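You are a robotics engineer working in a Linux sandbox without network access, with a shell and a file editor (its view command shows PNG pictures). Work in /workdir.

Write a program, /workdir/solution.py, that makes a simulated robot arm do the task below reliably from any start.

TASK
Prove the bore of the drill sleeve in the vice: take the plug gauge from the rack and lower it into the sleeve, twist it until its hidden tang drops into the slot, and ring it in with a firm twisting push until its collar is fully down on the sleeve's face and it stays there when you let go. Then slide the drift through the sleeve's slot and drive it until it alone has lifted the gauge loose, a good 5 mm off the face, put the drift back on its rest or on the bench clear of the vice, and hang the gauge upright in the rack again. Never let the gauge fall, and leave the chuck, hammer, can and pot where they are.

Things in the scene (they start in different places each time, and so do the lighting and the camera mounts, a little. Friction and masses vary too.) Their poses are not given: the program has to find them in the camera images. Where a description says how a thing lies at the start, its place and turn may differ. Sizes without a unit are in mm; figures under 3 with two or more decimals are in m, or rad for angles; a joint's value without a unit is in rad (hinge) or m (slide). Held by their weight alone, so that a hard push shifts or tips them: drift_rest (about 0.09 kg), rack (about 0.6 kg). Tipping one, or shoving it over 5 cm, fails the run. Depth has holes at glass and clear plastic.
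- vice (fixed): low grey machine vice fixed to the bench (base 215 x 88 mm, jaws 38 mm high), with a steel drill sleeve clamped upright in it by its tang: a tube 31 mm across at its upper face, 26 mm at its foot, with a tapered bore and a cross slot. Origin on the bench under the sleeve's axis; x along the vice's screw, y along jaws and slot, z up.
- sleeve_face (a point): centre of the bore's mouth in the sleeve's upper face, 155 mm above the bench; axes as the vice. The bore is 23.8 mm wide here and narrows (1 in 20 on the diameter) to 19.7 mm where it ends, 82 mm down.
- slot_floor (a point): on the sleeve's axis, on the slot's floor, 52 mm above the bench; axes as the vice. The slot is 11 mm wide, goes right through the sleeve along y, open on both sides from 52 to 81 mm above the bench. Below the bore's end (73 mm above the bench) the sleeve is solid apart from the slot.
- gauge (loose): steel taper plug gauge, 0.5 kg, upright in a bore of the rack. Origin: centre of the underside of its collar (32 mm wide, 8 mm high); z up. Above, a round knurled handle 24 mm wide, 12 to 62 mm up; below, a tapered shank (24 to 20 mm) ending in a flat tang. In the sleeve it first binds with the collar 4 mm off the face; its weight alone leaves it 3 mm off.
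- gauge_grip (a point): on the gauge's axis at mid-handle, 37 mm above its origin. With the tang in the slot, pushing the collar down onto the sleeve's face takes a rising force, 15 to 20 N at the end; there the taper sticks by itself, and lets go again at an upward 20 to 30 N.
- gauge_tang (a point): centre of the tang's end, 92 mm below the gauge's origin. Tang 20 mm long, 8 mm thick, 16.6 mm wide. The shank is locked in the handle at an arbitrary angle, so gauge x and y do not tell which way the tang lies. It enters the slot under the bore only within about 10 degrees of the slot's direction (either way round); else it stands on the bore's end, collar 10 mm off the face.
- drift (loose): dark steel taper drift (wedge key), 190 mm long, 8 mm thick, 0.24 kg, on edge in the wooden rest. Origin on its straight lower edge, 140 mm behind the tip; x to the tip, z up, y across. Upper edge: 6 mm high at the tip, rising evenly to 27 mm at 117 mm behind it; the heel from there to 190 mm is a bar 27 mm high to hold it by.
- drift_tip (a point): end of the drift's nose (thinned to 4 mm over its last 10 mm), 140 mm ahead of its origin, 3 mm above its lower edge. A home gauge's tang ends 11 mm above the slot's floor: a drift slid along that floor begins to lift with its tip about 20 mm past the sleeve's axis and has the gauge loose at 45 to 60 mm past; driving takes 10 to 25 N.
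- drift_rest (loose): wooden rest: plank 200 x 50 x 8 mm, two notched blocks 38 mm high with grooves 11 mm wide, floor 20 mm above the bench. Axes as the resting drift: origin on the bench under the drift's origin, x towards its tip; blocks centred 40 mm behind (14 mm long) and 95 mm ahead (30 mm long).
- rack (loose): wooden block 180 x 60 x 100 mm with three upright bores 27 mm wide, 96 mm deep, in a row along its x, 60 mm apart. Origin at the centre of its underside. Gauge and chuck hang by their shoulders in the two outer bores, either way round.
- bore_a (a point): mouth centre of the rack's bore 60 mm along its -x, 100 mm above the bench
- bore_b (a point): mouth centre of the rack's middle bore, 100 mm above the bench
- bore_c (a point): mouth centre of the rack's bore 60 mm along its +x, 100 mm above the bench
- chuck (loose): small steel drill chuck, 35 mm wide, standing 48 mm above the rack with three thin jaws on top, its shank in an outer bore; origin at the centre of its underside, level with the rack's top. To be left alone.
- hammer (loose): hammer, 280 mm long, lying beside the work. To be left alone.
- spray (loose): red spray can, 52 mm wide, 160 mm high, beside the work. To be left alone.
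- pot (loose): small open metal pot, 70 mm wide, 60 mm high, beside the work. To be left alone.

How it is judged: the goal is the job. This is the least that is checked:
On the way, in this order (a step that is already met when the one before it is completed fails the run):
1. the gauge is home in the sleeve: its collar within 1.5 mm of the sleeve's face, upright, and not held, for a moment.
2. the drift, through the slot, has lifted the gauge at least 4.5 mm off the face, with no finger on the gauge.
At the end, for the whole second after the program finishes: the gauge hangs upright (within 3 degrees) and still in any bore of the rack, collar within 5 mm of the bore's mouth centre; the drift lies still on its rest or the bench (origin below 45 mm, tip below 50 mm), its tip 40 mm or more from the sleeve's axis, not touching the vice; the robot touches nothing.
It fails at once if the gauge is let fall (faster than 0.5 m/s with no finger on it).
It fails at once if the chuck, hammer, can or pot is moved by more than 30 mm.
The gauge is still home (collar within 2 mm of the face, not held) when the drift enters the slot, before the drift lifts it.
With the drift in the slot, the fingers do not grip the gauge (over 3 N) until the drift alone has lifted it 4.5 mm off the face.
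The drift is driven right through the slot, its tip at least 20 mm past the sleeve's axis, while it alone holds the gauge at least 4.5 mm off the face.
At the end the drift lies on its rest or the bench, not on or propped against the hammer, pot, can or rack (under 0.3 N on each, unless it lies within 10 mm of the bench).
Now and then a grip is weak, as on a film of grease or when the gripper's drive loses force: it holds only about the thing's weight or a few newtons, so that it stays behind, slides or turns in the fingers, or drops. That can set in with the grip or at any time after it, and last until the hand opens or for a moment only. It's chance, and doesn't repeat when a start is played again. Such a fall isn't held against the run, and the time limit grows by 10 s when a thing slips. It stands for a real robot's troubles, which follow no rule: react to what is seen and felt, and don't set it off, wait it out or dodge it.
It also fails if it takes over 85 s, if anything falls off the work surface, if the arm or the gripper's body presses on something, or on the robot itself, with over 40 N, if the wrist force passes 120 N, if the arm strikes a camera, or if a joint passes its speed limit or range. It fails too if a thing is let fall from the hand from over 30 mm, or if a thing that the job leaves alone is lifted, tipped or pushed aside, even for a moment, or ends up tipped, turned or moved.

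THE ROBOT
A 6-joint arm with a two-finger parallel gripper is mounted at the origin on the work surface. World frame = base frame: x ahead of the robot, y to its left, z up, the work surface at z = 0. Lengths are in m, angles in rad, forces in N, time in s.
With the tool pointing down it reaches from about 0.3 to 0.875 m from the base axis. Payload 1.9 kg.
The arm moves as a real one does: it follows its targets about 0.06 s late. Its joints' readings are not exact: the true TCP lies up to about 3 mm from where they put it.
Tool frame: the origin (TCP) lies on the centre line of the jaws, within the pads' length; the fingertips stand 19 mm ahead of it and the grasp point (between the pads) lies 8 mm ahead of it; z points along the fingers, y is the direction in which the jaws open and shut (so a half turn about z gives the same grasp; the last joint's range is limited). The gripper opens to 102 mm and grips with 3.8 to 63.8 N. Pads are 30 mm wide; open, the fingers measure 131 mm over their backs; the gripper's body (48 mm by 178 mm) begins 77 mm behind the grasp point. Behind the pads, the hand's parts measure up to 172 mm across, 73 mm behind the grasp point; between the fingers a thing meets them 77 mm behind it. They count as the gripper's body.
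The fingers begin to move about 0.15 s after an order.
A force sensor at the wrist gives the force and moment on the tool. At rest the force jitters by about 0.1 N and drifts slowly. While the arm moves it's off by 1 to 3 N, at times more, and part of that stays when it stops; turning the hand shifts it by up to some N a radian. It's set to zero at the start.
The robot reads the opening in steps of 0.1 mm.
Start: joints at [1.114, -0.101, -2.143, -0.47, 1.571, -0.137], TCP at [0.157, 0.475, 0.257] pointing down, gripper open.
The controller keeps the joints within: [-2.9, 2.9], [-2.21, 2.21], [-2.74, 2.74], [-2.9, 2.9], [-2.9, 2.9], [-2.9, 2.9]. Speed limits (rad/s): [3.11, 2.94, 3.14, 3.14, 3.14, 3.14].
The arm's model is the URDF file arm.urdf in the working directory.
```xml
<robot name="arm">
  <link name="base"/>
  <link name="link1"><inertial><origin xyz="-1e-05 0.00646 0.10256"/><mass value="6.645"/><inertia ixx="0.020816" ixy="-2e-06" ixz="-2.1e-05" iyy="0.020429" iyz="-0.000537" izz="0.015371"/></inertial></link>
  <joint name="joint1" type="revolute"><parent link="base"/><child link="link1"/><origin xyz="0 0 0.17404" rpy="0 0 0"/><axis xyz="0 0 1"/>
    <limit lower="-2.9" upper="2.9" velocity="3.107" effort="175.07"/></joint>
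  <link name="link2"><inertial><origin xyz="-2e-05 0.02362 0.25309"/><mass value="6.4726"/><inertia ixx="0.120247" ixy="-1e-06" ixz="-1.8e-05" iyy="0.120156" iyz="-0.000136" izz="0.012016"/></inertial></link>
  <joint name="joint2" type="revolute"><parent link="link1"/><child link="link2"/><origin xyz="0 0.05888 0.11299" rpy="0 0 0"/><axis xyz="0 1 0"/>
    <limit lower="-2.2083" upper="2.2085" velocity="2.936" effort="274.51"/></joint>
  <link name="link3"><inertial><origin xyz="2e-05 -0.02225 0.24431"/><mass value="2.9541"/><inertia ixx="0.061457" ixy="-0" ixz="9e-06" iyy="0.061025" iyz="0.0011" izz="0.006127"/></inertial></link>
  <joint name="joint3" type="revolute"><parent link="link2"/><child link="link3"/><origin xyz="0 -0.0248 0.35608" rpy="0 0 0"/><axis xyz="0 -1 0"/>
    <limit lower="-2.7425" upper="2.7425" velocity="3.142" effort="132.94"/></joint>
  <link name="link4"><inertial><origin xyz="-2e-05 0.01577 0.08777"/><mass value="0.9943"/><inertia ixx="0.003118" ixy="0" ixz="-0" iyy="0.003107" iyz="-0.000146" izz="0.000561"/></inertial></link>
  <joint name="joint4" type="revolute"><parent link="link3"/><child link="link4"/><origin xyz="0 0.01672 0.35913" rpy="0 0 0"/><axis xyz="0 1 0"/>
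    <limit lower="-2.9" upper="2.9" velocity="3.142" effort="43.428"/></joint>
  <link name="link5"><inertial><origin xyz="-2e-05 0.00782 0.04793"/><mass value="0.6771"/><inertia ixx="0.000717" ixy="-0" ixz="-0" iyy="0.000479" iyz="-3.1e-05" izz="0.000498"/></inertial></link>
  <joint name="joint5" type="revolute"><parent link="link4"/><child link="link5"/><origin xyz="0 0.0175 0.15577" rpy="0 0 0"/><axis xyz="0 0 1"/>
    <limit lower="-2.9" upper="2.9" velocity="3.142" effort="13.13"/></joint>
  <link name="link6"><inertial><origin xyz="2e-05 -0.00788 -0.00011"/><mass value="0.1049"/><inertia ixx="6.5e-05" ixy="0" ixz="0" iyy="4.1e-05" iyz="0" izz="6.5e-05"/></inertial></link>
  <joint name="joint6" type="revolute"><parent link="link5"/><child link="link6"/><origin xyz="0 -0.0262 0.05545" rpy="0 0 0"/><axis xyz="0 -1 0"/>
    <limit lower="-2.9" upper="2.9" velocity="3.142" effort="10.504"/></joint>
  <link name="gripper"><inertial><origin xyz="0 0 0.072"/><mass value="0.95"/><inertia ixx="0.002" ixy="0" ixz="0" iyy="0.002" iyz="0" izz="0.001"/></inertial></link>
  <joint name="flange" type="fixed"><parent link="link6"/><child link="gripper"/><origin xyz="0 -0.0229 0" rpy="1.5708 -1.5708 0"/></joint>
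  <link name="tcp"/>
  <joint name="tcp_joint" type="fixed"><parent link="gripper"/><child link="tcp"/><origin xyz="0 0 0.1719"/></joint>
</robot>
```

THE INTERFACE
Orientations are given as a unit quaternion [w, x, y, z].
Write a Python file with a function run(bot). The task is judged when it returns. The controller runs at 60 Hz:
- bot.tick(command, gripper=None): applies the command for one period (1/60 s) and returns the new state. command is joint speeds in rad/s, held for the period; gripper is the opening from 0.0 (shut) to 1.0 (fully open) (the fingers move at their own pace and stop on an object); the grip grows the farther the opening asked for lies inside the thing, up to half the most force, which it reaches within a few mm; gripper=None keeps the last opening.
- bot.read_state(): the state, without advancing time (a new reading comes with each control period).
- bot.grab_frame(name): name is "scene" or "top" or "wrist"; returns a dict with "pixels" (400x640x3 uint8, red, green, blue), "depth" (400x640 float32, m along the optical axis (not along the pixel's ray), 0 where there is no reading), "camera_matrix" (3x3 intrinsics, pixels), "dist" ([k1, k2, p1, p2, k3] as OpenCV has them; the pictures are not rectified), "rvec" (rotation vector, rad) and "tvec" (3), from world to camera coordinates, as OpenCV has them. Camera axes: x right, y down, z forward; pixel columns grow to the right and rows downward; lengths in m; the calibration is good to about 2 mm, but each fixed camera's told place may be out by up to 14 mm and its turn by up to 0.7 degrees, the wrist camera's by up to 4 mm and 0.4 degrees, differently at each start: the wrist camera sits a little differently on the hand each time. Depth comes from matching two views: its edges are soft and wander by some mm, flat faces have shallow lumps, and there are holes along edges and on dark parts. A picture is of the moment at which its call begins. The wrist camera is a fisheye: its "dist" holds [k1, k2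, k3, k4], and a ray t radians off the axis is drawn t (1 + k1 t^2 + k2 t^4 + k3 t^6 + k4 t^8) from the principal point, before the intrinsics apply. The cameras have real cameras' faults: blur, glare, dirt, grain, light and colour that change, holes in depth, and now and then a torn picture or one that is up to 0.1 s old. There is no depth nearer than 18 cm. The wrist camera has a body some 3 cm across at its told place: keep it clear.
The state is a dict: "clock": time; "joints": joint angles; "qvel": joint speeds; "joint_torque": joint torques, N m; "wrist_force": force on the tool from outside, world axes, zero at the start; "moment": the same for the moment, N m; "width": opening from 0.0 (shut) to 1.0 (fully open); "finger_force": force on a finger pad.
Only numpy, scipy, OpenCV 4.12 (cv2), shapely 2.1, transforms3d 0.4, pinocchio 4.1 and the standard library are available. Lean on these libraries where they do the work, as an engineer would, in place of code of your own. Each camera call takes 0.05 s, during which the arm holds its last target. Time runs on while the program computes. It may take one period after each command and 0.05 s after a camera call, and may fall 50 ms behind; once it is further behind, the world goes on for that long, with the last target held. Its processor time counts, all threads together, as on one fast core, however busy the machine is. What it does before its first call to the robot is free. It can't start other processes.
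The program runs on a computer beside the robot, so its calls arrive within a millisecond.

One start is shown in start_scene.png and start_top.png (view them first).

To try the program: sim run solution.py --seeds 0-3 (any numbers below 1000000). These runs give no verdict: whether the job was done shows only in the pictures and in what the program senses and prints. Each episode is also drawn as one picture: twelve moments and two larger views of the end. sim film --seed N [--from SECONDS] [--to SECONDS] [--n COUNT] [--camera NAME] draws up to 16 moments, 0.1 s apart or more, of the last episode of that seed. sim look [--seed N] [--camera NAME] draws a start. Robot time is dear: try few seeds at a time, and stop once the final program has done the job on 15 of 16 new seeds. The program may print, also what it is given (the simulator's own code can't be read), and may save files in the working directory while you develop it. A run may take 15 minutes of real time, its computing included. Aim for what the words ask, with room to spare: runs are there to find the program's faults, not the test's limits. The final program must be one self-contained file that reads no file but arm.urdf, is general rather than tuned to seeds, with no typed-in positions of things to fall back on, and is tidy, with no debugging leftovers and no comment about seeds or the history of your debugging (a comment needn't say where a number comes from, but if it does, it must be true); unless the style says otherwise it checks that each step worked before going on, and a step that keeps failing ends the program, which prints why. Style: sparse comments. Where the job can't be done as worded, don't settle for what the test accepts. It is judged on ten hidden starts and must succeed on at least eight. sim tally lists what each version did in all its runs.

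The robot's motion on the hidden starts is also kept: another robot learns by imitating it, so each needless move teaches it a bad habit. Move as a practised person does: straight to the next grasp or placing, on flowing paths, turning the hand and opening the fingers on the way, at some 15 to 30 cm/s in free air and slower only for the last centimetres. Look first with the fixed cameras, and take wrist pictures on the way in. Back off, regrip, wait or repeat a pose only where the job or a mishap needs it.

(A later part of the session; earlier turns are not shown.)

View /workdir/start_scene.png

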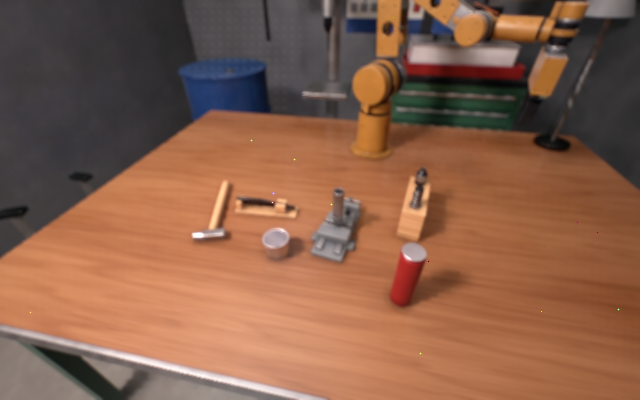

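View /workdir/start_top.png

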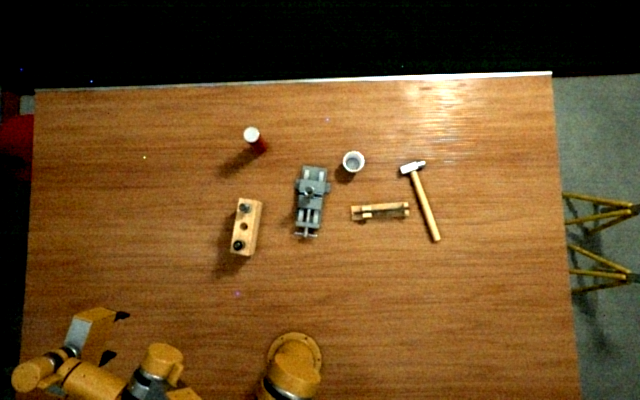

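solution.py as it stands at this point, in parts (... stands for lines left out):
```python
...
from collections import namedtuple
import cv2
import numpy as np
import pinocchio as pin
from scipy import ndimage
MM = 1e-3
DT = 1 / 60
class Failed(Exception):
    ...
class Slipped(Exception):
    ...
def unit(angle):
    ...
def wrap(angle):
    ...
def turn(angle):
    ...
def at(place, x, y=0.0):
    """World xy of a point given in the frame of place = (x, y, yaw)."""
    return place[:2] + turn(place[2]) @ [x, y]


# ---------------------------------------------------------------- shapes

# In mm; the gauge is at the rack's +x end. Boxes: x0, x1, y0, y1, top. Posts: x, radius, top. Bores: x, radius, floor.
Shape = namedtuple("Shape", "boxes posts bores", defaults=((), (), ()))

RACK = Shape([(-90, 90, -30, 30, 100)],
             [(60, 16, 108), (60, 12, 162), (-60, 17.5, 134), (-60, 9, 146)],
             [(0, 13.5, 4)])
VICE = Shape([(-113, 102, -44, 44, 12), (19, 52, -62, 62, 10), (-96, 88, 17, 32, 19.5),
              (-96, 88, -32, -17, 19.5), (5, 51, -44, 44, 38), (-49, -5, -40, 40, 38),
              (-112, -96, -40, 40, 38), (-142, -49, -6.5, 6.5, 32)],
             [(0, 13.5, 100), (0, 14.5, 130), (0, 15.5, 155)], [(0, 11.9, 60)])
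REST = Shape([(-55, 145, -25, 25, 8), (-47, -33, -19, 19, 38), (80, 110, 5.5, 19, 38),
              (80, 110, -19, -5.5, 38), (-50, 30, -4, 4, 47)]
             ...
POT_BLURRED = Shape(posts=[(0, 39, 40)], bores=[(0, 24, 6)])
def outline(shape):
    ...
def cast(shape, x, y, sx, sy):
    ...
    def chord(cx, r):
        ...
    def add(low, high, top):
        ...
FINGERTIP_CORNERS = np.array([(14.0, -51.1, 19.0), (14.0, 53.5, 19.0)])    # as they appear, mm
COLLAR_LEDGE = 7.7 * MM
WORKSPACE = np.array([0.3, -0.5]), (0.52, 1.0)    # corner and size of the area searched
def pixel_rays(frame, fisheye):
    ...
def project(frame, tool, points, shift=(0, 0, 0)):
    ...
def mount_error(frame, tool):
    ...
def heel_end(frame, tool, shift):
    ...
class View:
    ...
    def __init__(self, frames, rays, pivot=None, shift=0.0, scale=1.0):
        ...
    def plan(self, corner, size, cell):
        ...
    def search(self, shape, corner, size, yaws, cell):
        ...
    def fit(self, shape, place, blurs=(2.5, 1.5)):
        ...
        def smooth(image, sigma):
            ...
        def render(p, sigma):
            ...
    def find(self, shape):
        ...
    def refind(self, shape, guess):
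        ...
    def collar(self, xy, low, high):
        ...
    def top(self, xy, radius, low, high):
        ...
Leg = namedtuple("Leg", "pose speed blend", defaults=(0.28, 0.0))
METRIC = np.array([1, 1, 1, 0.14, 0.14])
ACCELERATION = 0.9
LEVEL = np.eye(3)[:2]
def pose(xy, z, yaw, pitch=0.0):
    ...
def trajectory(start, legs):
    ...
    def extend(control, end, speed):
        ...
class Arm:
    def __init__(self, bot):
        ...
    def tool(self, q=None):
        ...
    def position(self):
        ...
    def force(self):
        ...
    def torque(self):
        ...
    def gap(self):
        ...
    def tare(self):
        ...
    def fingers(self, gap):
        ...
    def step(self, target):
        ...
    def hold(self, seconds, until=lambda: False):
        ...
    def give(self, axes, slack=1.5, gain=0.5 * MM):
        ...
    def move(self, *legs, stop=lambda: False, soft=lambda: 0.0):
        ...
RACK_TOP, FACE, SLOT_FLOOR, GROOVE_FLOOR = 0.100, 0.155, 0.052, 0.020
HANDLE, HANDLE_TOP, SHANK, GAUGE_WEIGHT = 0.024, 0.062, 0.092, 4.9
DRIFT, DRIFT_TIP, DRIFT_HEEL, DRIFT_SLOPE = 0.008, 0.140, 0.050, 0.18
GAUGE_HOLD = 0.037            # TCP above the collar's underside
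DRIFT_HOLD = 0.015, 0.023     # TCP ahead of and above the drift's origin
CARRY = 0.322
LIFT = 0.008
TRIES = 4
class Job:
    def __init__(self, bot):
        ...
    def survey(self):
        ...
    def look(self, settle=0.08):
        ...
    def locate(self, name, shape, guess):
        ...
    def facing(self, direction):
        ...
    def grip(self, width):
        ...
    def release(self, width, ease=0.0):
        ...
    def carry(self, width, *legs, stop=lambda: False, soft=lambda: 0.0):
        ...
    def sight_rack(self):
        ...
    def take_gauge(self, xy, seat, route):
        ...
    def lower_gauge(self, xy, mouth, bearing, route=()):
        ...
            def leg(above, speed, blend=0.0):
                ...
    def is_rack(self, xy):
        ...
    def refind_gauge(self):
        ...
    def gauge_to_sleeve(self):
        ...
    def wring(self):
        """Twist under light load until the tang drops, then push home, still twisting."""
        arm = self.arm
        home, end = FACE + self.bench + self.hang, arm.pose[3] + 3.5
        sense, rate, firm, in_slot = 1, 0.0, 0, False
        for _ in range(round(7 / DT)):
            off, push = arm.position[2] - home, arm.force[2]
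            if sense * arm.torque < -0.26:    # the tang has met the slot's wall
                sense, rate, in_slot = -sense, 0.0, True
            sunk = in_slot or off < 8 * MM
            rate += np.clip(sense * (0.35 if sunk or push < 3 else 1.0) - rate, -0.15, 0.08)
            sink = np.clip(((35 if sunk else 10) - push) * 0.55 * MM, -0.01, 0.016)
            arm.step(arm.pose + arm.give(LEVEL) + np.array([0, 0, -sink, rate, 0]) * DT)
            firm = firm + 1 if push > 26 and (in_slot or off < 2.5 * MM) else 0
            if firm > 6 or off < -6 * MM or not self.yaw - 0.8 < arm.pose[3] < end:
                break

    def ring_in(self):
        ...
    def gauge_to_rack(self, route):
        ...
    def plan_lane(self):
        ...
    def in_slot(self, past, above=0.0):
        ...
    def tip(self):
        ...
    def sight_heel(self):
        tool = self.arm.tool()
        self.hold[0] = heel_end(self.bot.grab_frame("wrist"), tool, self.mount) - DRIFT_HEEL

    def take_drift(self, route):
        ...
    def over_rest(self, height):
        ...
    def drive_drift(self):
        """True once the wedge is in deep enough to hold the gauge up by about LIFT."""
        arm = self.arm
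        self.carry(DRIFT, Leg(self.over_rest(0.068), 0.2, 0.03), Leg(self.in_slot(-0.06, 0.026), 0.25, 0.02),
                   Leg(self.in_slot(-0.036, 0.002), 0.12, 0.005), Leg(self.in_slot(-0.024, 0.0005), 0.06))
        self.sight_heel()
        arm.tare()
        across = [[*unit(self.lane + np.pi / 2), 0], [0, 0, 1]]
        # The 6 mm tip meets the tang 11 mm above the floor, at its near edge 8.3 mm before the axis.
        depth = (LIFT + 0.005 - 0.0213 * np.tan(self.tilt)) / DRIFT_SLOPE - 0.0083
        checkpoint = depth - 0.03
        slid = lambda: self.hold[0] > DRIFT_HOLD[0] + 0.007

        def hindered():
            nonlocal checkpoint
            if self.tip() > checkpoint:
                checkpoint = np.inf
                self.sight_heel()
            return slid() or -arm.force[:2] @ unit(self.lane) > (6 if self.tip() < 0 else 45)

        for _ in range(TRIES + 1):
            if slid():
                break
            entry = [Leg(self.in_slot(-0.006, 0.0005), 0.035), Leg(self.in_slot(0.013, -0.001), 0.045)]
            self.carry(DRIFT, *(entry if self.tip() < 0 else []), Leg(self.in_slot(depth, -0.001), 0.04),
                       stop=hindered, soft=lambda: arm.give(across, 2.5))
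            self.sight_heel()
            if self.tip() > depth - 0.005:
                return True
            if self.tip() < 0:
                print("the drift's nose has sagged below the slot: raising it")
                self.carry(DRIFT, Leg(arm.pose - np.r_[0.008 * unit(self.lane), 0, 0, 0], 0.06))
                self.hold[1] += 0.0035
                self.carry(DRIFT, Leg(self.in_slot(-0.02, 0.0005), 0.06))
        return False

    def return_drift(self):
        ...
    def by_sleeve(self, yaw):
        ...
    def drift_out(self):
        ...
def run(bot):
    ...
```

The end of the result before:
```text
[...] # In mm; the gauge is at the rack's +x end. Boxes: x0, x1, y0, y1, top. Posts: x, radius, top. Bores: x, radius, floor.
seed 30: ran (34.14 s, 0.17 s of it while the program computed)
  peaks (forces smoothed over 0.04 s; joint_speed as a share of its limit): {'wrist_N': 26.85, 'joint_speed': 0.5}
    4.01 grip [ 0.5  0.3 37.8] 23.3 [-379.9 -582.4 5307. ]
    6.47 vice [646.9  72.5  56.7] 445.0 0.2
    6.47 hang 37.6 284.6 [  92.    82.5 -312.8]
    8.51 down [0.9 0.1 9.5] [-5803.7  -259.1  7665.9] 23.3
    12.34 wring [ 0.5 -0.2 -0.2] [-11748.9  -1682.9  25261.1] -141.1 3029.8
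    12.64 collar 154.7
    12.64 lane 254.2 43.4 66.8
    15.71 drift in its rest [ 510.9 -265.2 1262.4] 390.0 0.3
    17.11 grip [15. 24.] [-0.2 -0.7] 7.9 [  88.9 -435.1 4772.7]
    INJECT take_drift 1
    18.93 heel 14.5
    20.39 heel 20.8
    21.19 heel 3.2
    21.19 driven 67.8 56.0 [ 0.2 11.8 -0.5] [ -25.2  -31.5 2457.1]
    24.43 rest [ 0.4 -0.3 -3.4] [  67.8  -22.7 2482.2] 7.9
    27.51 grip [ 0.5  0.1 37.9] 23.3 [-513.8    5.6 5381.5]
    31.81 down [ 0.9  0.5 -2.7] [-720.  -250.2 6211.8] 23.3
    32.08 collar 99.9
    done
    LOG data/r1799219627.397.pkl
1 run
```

```bash
cd /workdir; python3 - <<'E'
import pickle,cv2,numpy as np
S,F=pickle.load(open('data/r1799219627.397.pkl','rb'))
W=[f for n,s,f in F if n=='wrist' and 18<s['clock']<22]
cv2.imwrite('a.png',np.hstack([cv2.resize(f['pixels'][40:290,250:430,::-1],None,fx=2,fy=2) for f in W]))
E
```

View /workdir/a.png

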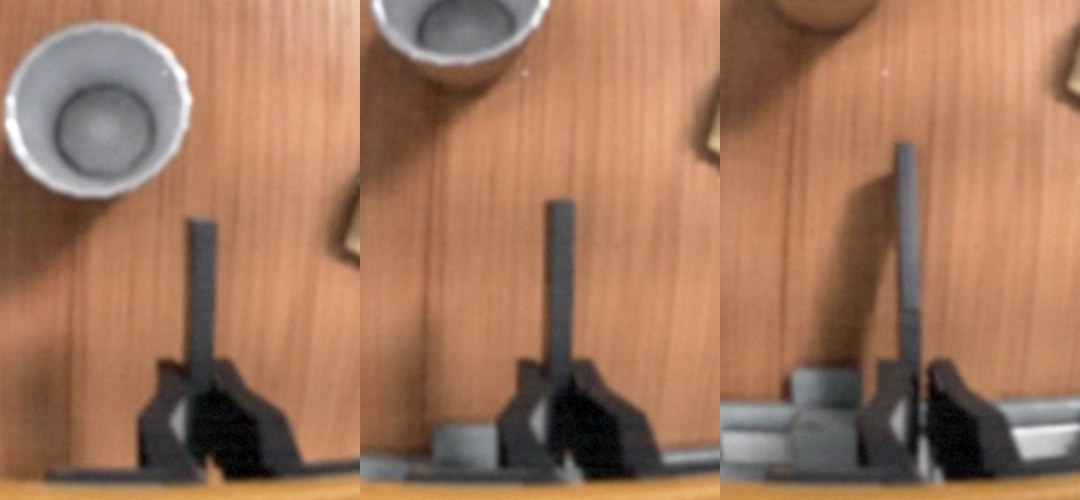

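```bash
cd /workdir; python3 - <<'E'
def rep(s,a,b):
    assert s.count(a)==1,a
    return s.replace(a,b)
s=open('dev/p3.py').read()
s=rep(s,"""        self.hold[0] = heel_end(self.bot.grab_frame("wrist"), tool, self.mount) - DRIFT_HEEL
""","""        ahead = heel_end(self.bot.grab_frame("wrist"), tool, self.mount) - DRIFT_HEEL
        self.heel_seen = ahead > DRIFT_HOLD[0] - 0.006
        if self.heel_seen:
            self.hold[0] = ahead
""")
s=rep(s,"checkpoint = depth - 0.03\n","checkpoint = depth - 0.026\n")
s=rep(s,"slid = lambda: self.hold[0] >","slid = lambda: not self.heel_seen or self.hold[0] >")
s=rep(s,"if self.tip() > depth - 0.005:","if self.heel_seen and self.tip() > depth - 0.005:")
s=rep(s,"at its near edge 8.3 mm before the axis.","at its near edge 8.3 mm before the axis;\n        # a tilted drift rides on the floor's far edge, 21.3 mm further on.")
s=rep(s,"in_slot = 1, 0.0, 0, False","slotted = 1, 0.0, 0, False").replace("rate, in_slot = -sense","rate, slotted = -sense").replace("sunk = in_slot or","sunk = slotted or").replace("(in_slot or off","(slotted or off")
open('dev/p3.py','w').write(s)
s=open('dev/p1.py').read()
s=rep(s,"+x end. Boxes:","+x end.\n# Boxes:")
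open('dev/p1.py','w').write(s)
E
cat > dev/build.sh <<'E'
cat dev/p1.py dev/p2.py dev/p3.py | grep -v '#D$' | python3 -c "
import sys,re
s=sys.stdin.read()
s=re.sub(r'\n\n\n(    def )',r'\n\n\1',s); s=re.sub(r'\n{4,}','\n\n\n',s)
open('solution.py','w').write(s)"
E
sh dev/build.sh; grep -n "say(\|in_slot or" solution.py; sim run solution.py --seeds 100-115 > final.txt; grep -v -E "printed|drawn" final.txt; sim tally | tail -2
```

```text
seed 100: ran (33.42 s, 0.3 s of it while the program computed)
  peaks (forces smoothed over 0.04 s; joint_speed as a share of its limit): {'wrist_N': 30.46, 'joint_speed': 0.51}
    done
seed 101: ran (32.45 s, 0.2 s of it while the program computed)
  peaks (forces smoothed over 0.04 s; joint_speed as a share of its limit): {'wrist_N': 29.96, 'joint_speed': 0.53}
    done
seed 102: ran (27.46 s, 0.21 s of it while the program computed)
  peaks (forces smoothed over 0.04 s; joint_speed as a share of its limit): {'wrist_N': 32.65, 'joint_speed': 0.37}
    done
seed 103: ran (31.57 s, 0.25 s of it while the program computed)
  peaks (forces smoothed over 0.04 s; joint_speed as a share of its limit): {'wrist_N': 29.56, 'joint_speed': 0.46}
    done
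seed 104: ran (30.67 s, 0.17 s of it while the program computed)
  peaks (forces smoothed over 0.04 s; joint_speed as a share of its limit): {'wrist_N': 28.73, 'joint_speed': 0.45}
    done
seed 105: ran (30.02 s, 0.2 s of it while the program computed)
  peaks (forces smoothed over 0.04 s; joint_speed as a share of its limit): {'wrist_N': 30.45, 'joint_speed': 0.47}
    done
seed 106: ran (28.18 s, 0.13 s of it while the program computed)
  peaks (forces smoothed over 0.04 s; joint_speed as a share of its limit): {'wrist_N': 32.17, 'joint_speed': 0.32}
    done
seed 107: ran (31.1 s, 0.17 s of it while the program computed)
  peaks (forces smoothed over 0.04 s; joint_speed as a share of its limit): {'wrist_N': 29.38, 'joint_speed': 0.36}
    done
seed 108: ran (29.85 s, 0.22 s of it while the program computed)
  peaks (forces smoothed over 0.04 s; joint_speed as a share of its limit): {'wrist_N': 28.69, 'joint_speed': 0.33}
    done
seed 109: ran (31.53 s, 0.22 s of it while the program computed)
  peaks (forces smoothed over 0.04 s; joint_speed as a share of its limit): {'wrist_N': 26.37, 'joint_speed': 0.32}
    done
seed 110: ran (28.47 s, 0.12 s of it while the program computed)
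  peaks (forces smoothed over 0.04 s; joint_speed as a share of its limit): {'wrist_N': 26.28, 'joint_speed': 0.27}
    done
seed 111: ran (32.16 s, 0.23 s of it while the program computed)
  peaks (forces smoothed over 0.04 s; joint_speed as a share of its limit): {'wrist_N': 28.78, 'joint_speed': 0.35}
    done
seed 112: ran (30.42 s, 0.16 s of it while the program computed)
  peaks (forces smoothed over 0.04 s; joint_speed as a share of its limit): {'wrist_N': 30.35, 'joint_speed': 0.35}
    done
seed 113: ran (28.87 s, 0.18 s of it while the program computed)
  peaks (forces smoothed over 0.04 s; joint_speed as a share of its limit): {'wrist_N': 35.57, 'joint_speed': 0.36}
    done
seed 114: ran (31.23 s, 0.18 s of it while the program computed)
  peaks (forces smoothed over 0.04 s; joint_speed as a share of its limit): {'wrist_N': 31.52, 'joint_speed': 0.49}
    done
seed 115: ran (27.57 s, 0.21 s of it while the program computed)
  peaks (forces smoothed over 0.04 s; joint_speed as a share of its limit): {'wrist_N': 31.48, 'joint_speed': 0.28}
    done
16 run
version 14, dev/x30.py: 1 runs, on seeds 30; peak wrist force 27 N, highest fall 4 mm, largest shift of a thing to be left alone 0 mm
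version 15, solution.py as it stands: 16 runs, on seeds 100-115; peak wrist force 36 N, highest fall 0 mm, largest shift of a thing to be left alone 1 mm
```

```bash
cd /workdir; python3 - <<'E'
import cv2,glob,numpy as np,os
T=[];U=[]
for s in range(100,116):
    p=max(glob.glob(f'pics/film_*_{s}.png'),key=os.path.getmtime); im=cv2.imread(p)
    a=cv2.resize(im[790:1010,720:1080],None,fx=1.4,fy=1.4,interpolation=cv2.INTER_CUBIC); cv2.putText(a,str(s),(5,20),0,.7,(255,255,255),2); T.append(a)
    a=cv2.resize(im[510:650,950:1190],None,fx=2.1,fy=2.1,interpolation=cv2.INTER_CUBIC); cv2.putText(a,str(s),(5,20),0,.7,(255,255,255),2); U.append(a)
for n,L in(('a',T),('b',U)): cv2.imwrite(n+'.png',np.vstack([np.hstack(L[4*r:4*r+4]) for r in range(4)]))
E
sed -n 312,505p solution.py | grep -n "#" ; grep -n -i "seed\|open(\|debug" solution.py; wc -l solution.py
```

View /workdir/a.png

View /workdir/b.png

```text
105:# ---------------------------------------------------------------- the job
110:GAUGE_HOLD = 0.037            # TCP above the collar's underside
111:DRIFT_HOLD = 0.015, 0.023     # TCP ahead of and above the drift's origin
133:        self.yaw = self.radial - 1.3    # leaves the last joint room for over half a turn
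179:    # ---- the gauge
191:        # The rack's known height calibrates the depth's scale.
785 solution.py
```

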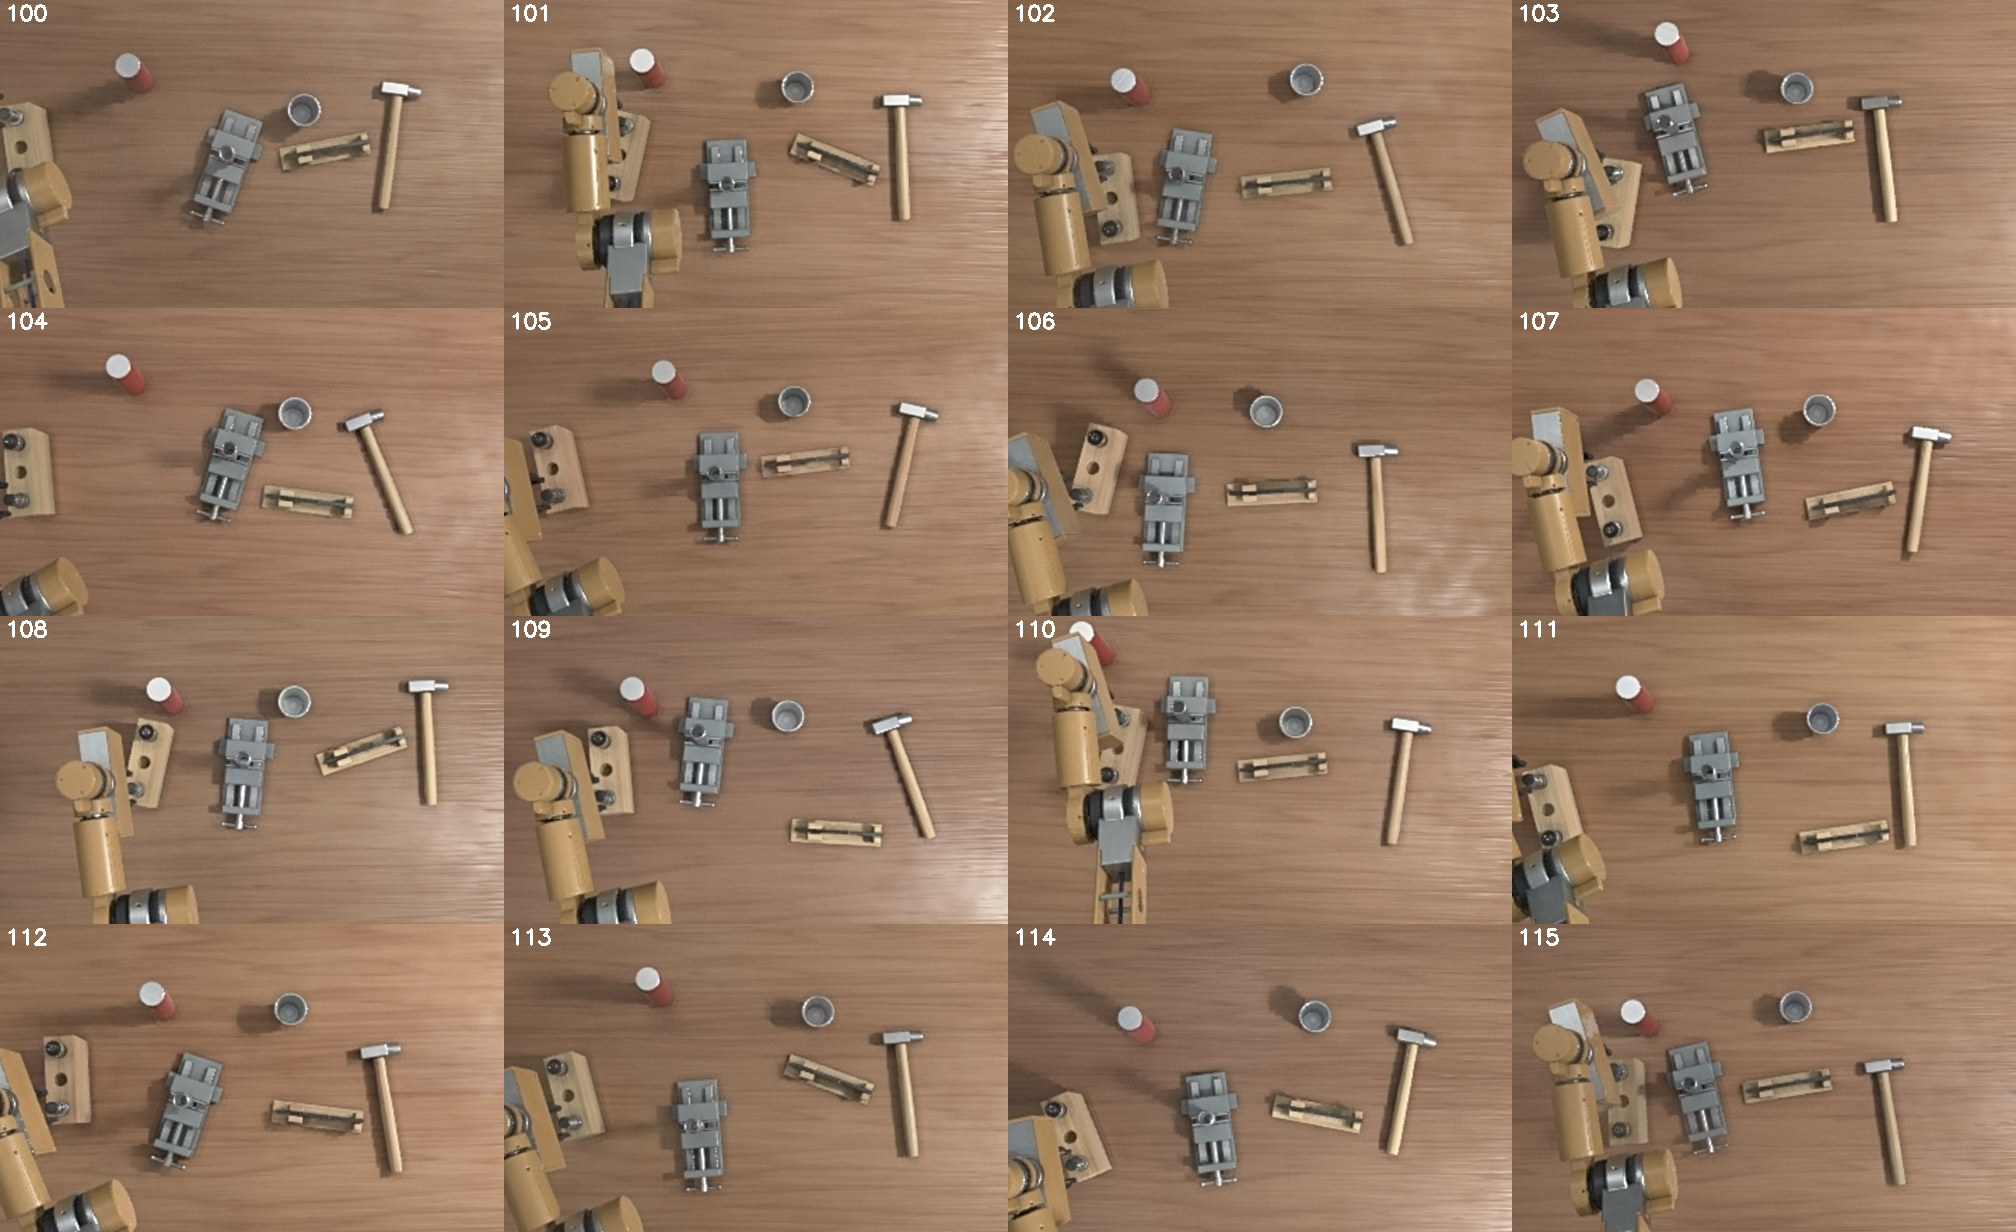

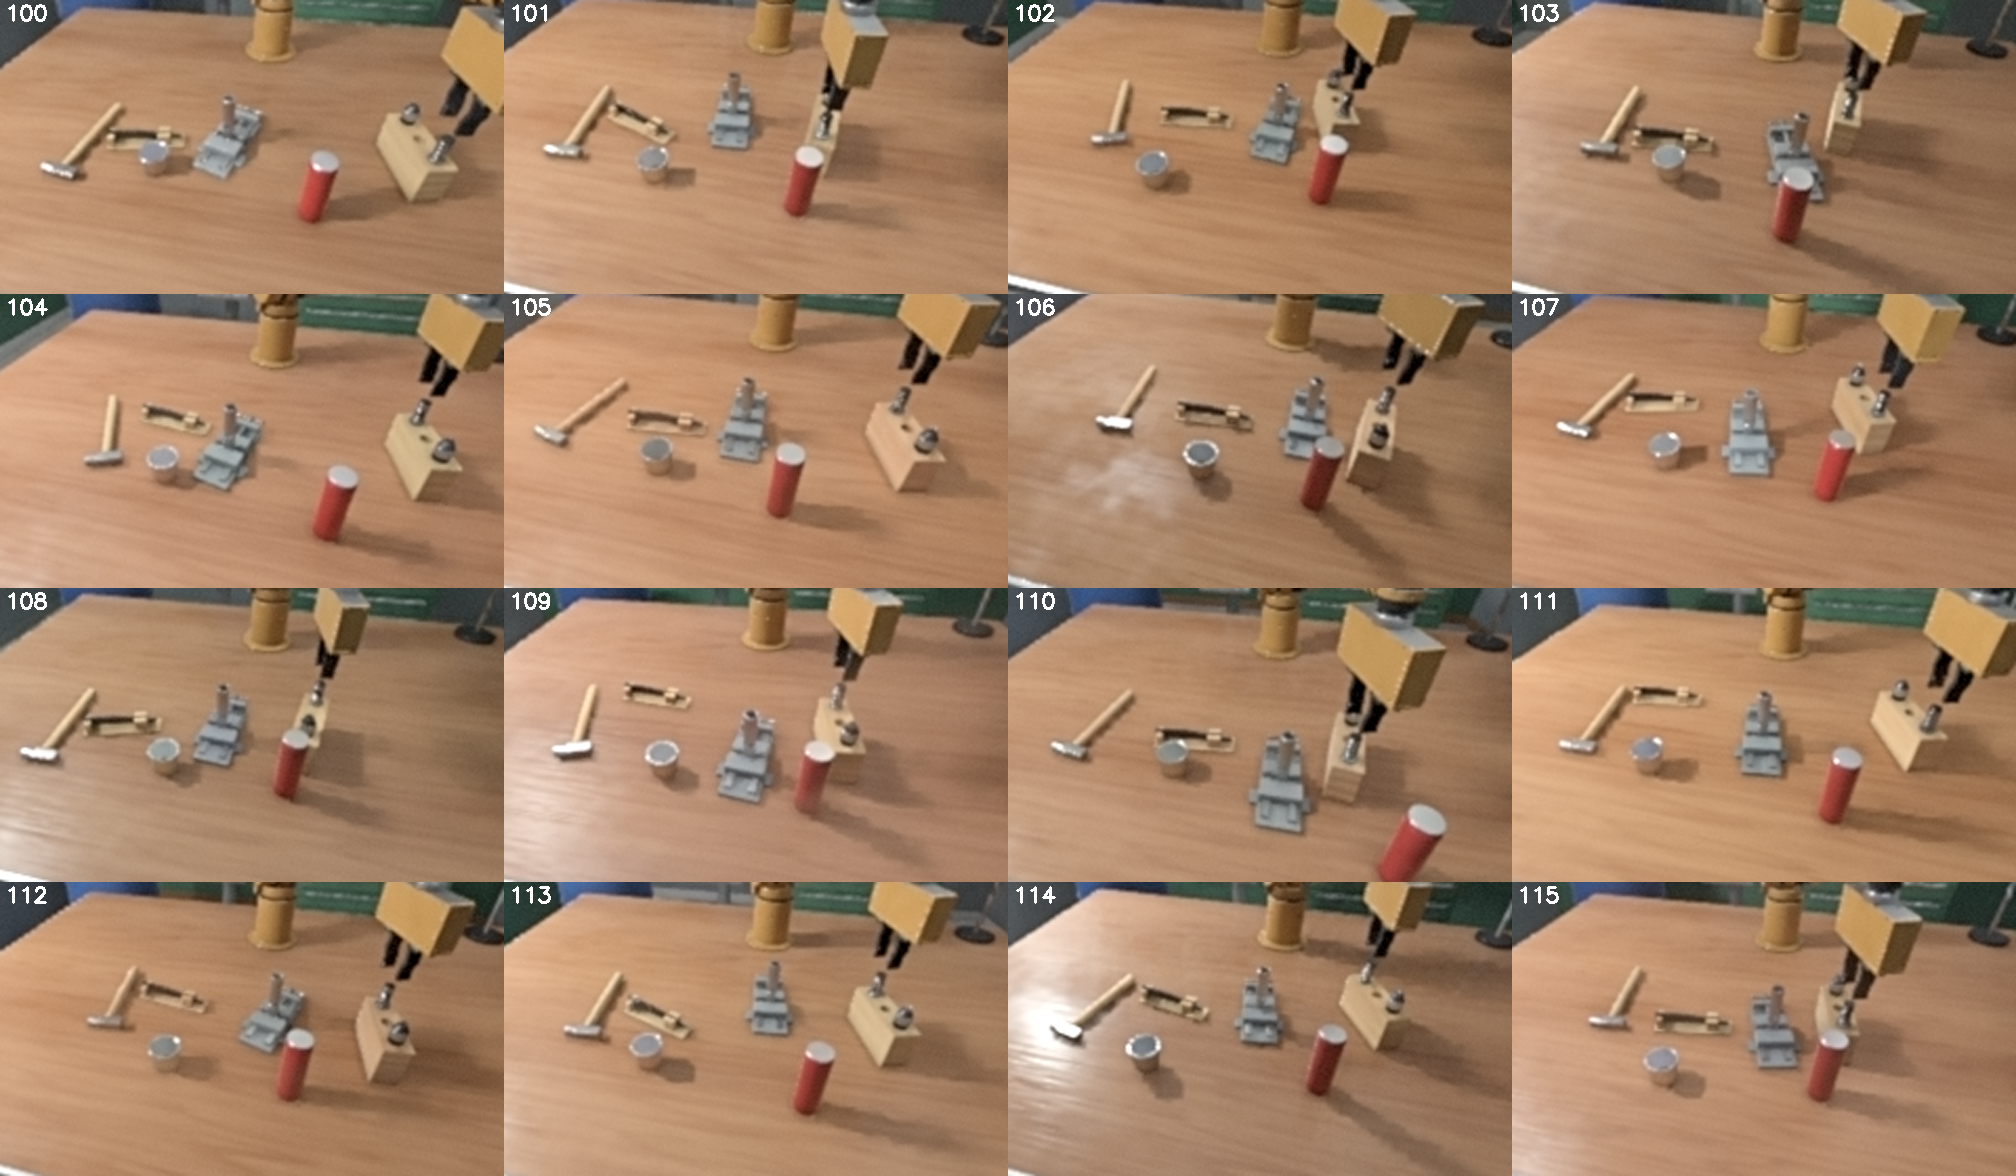

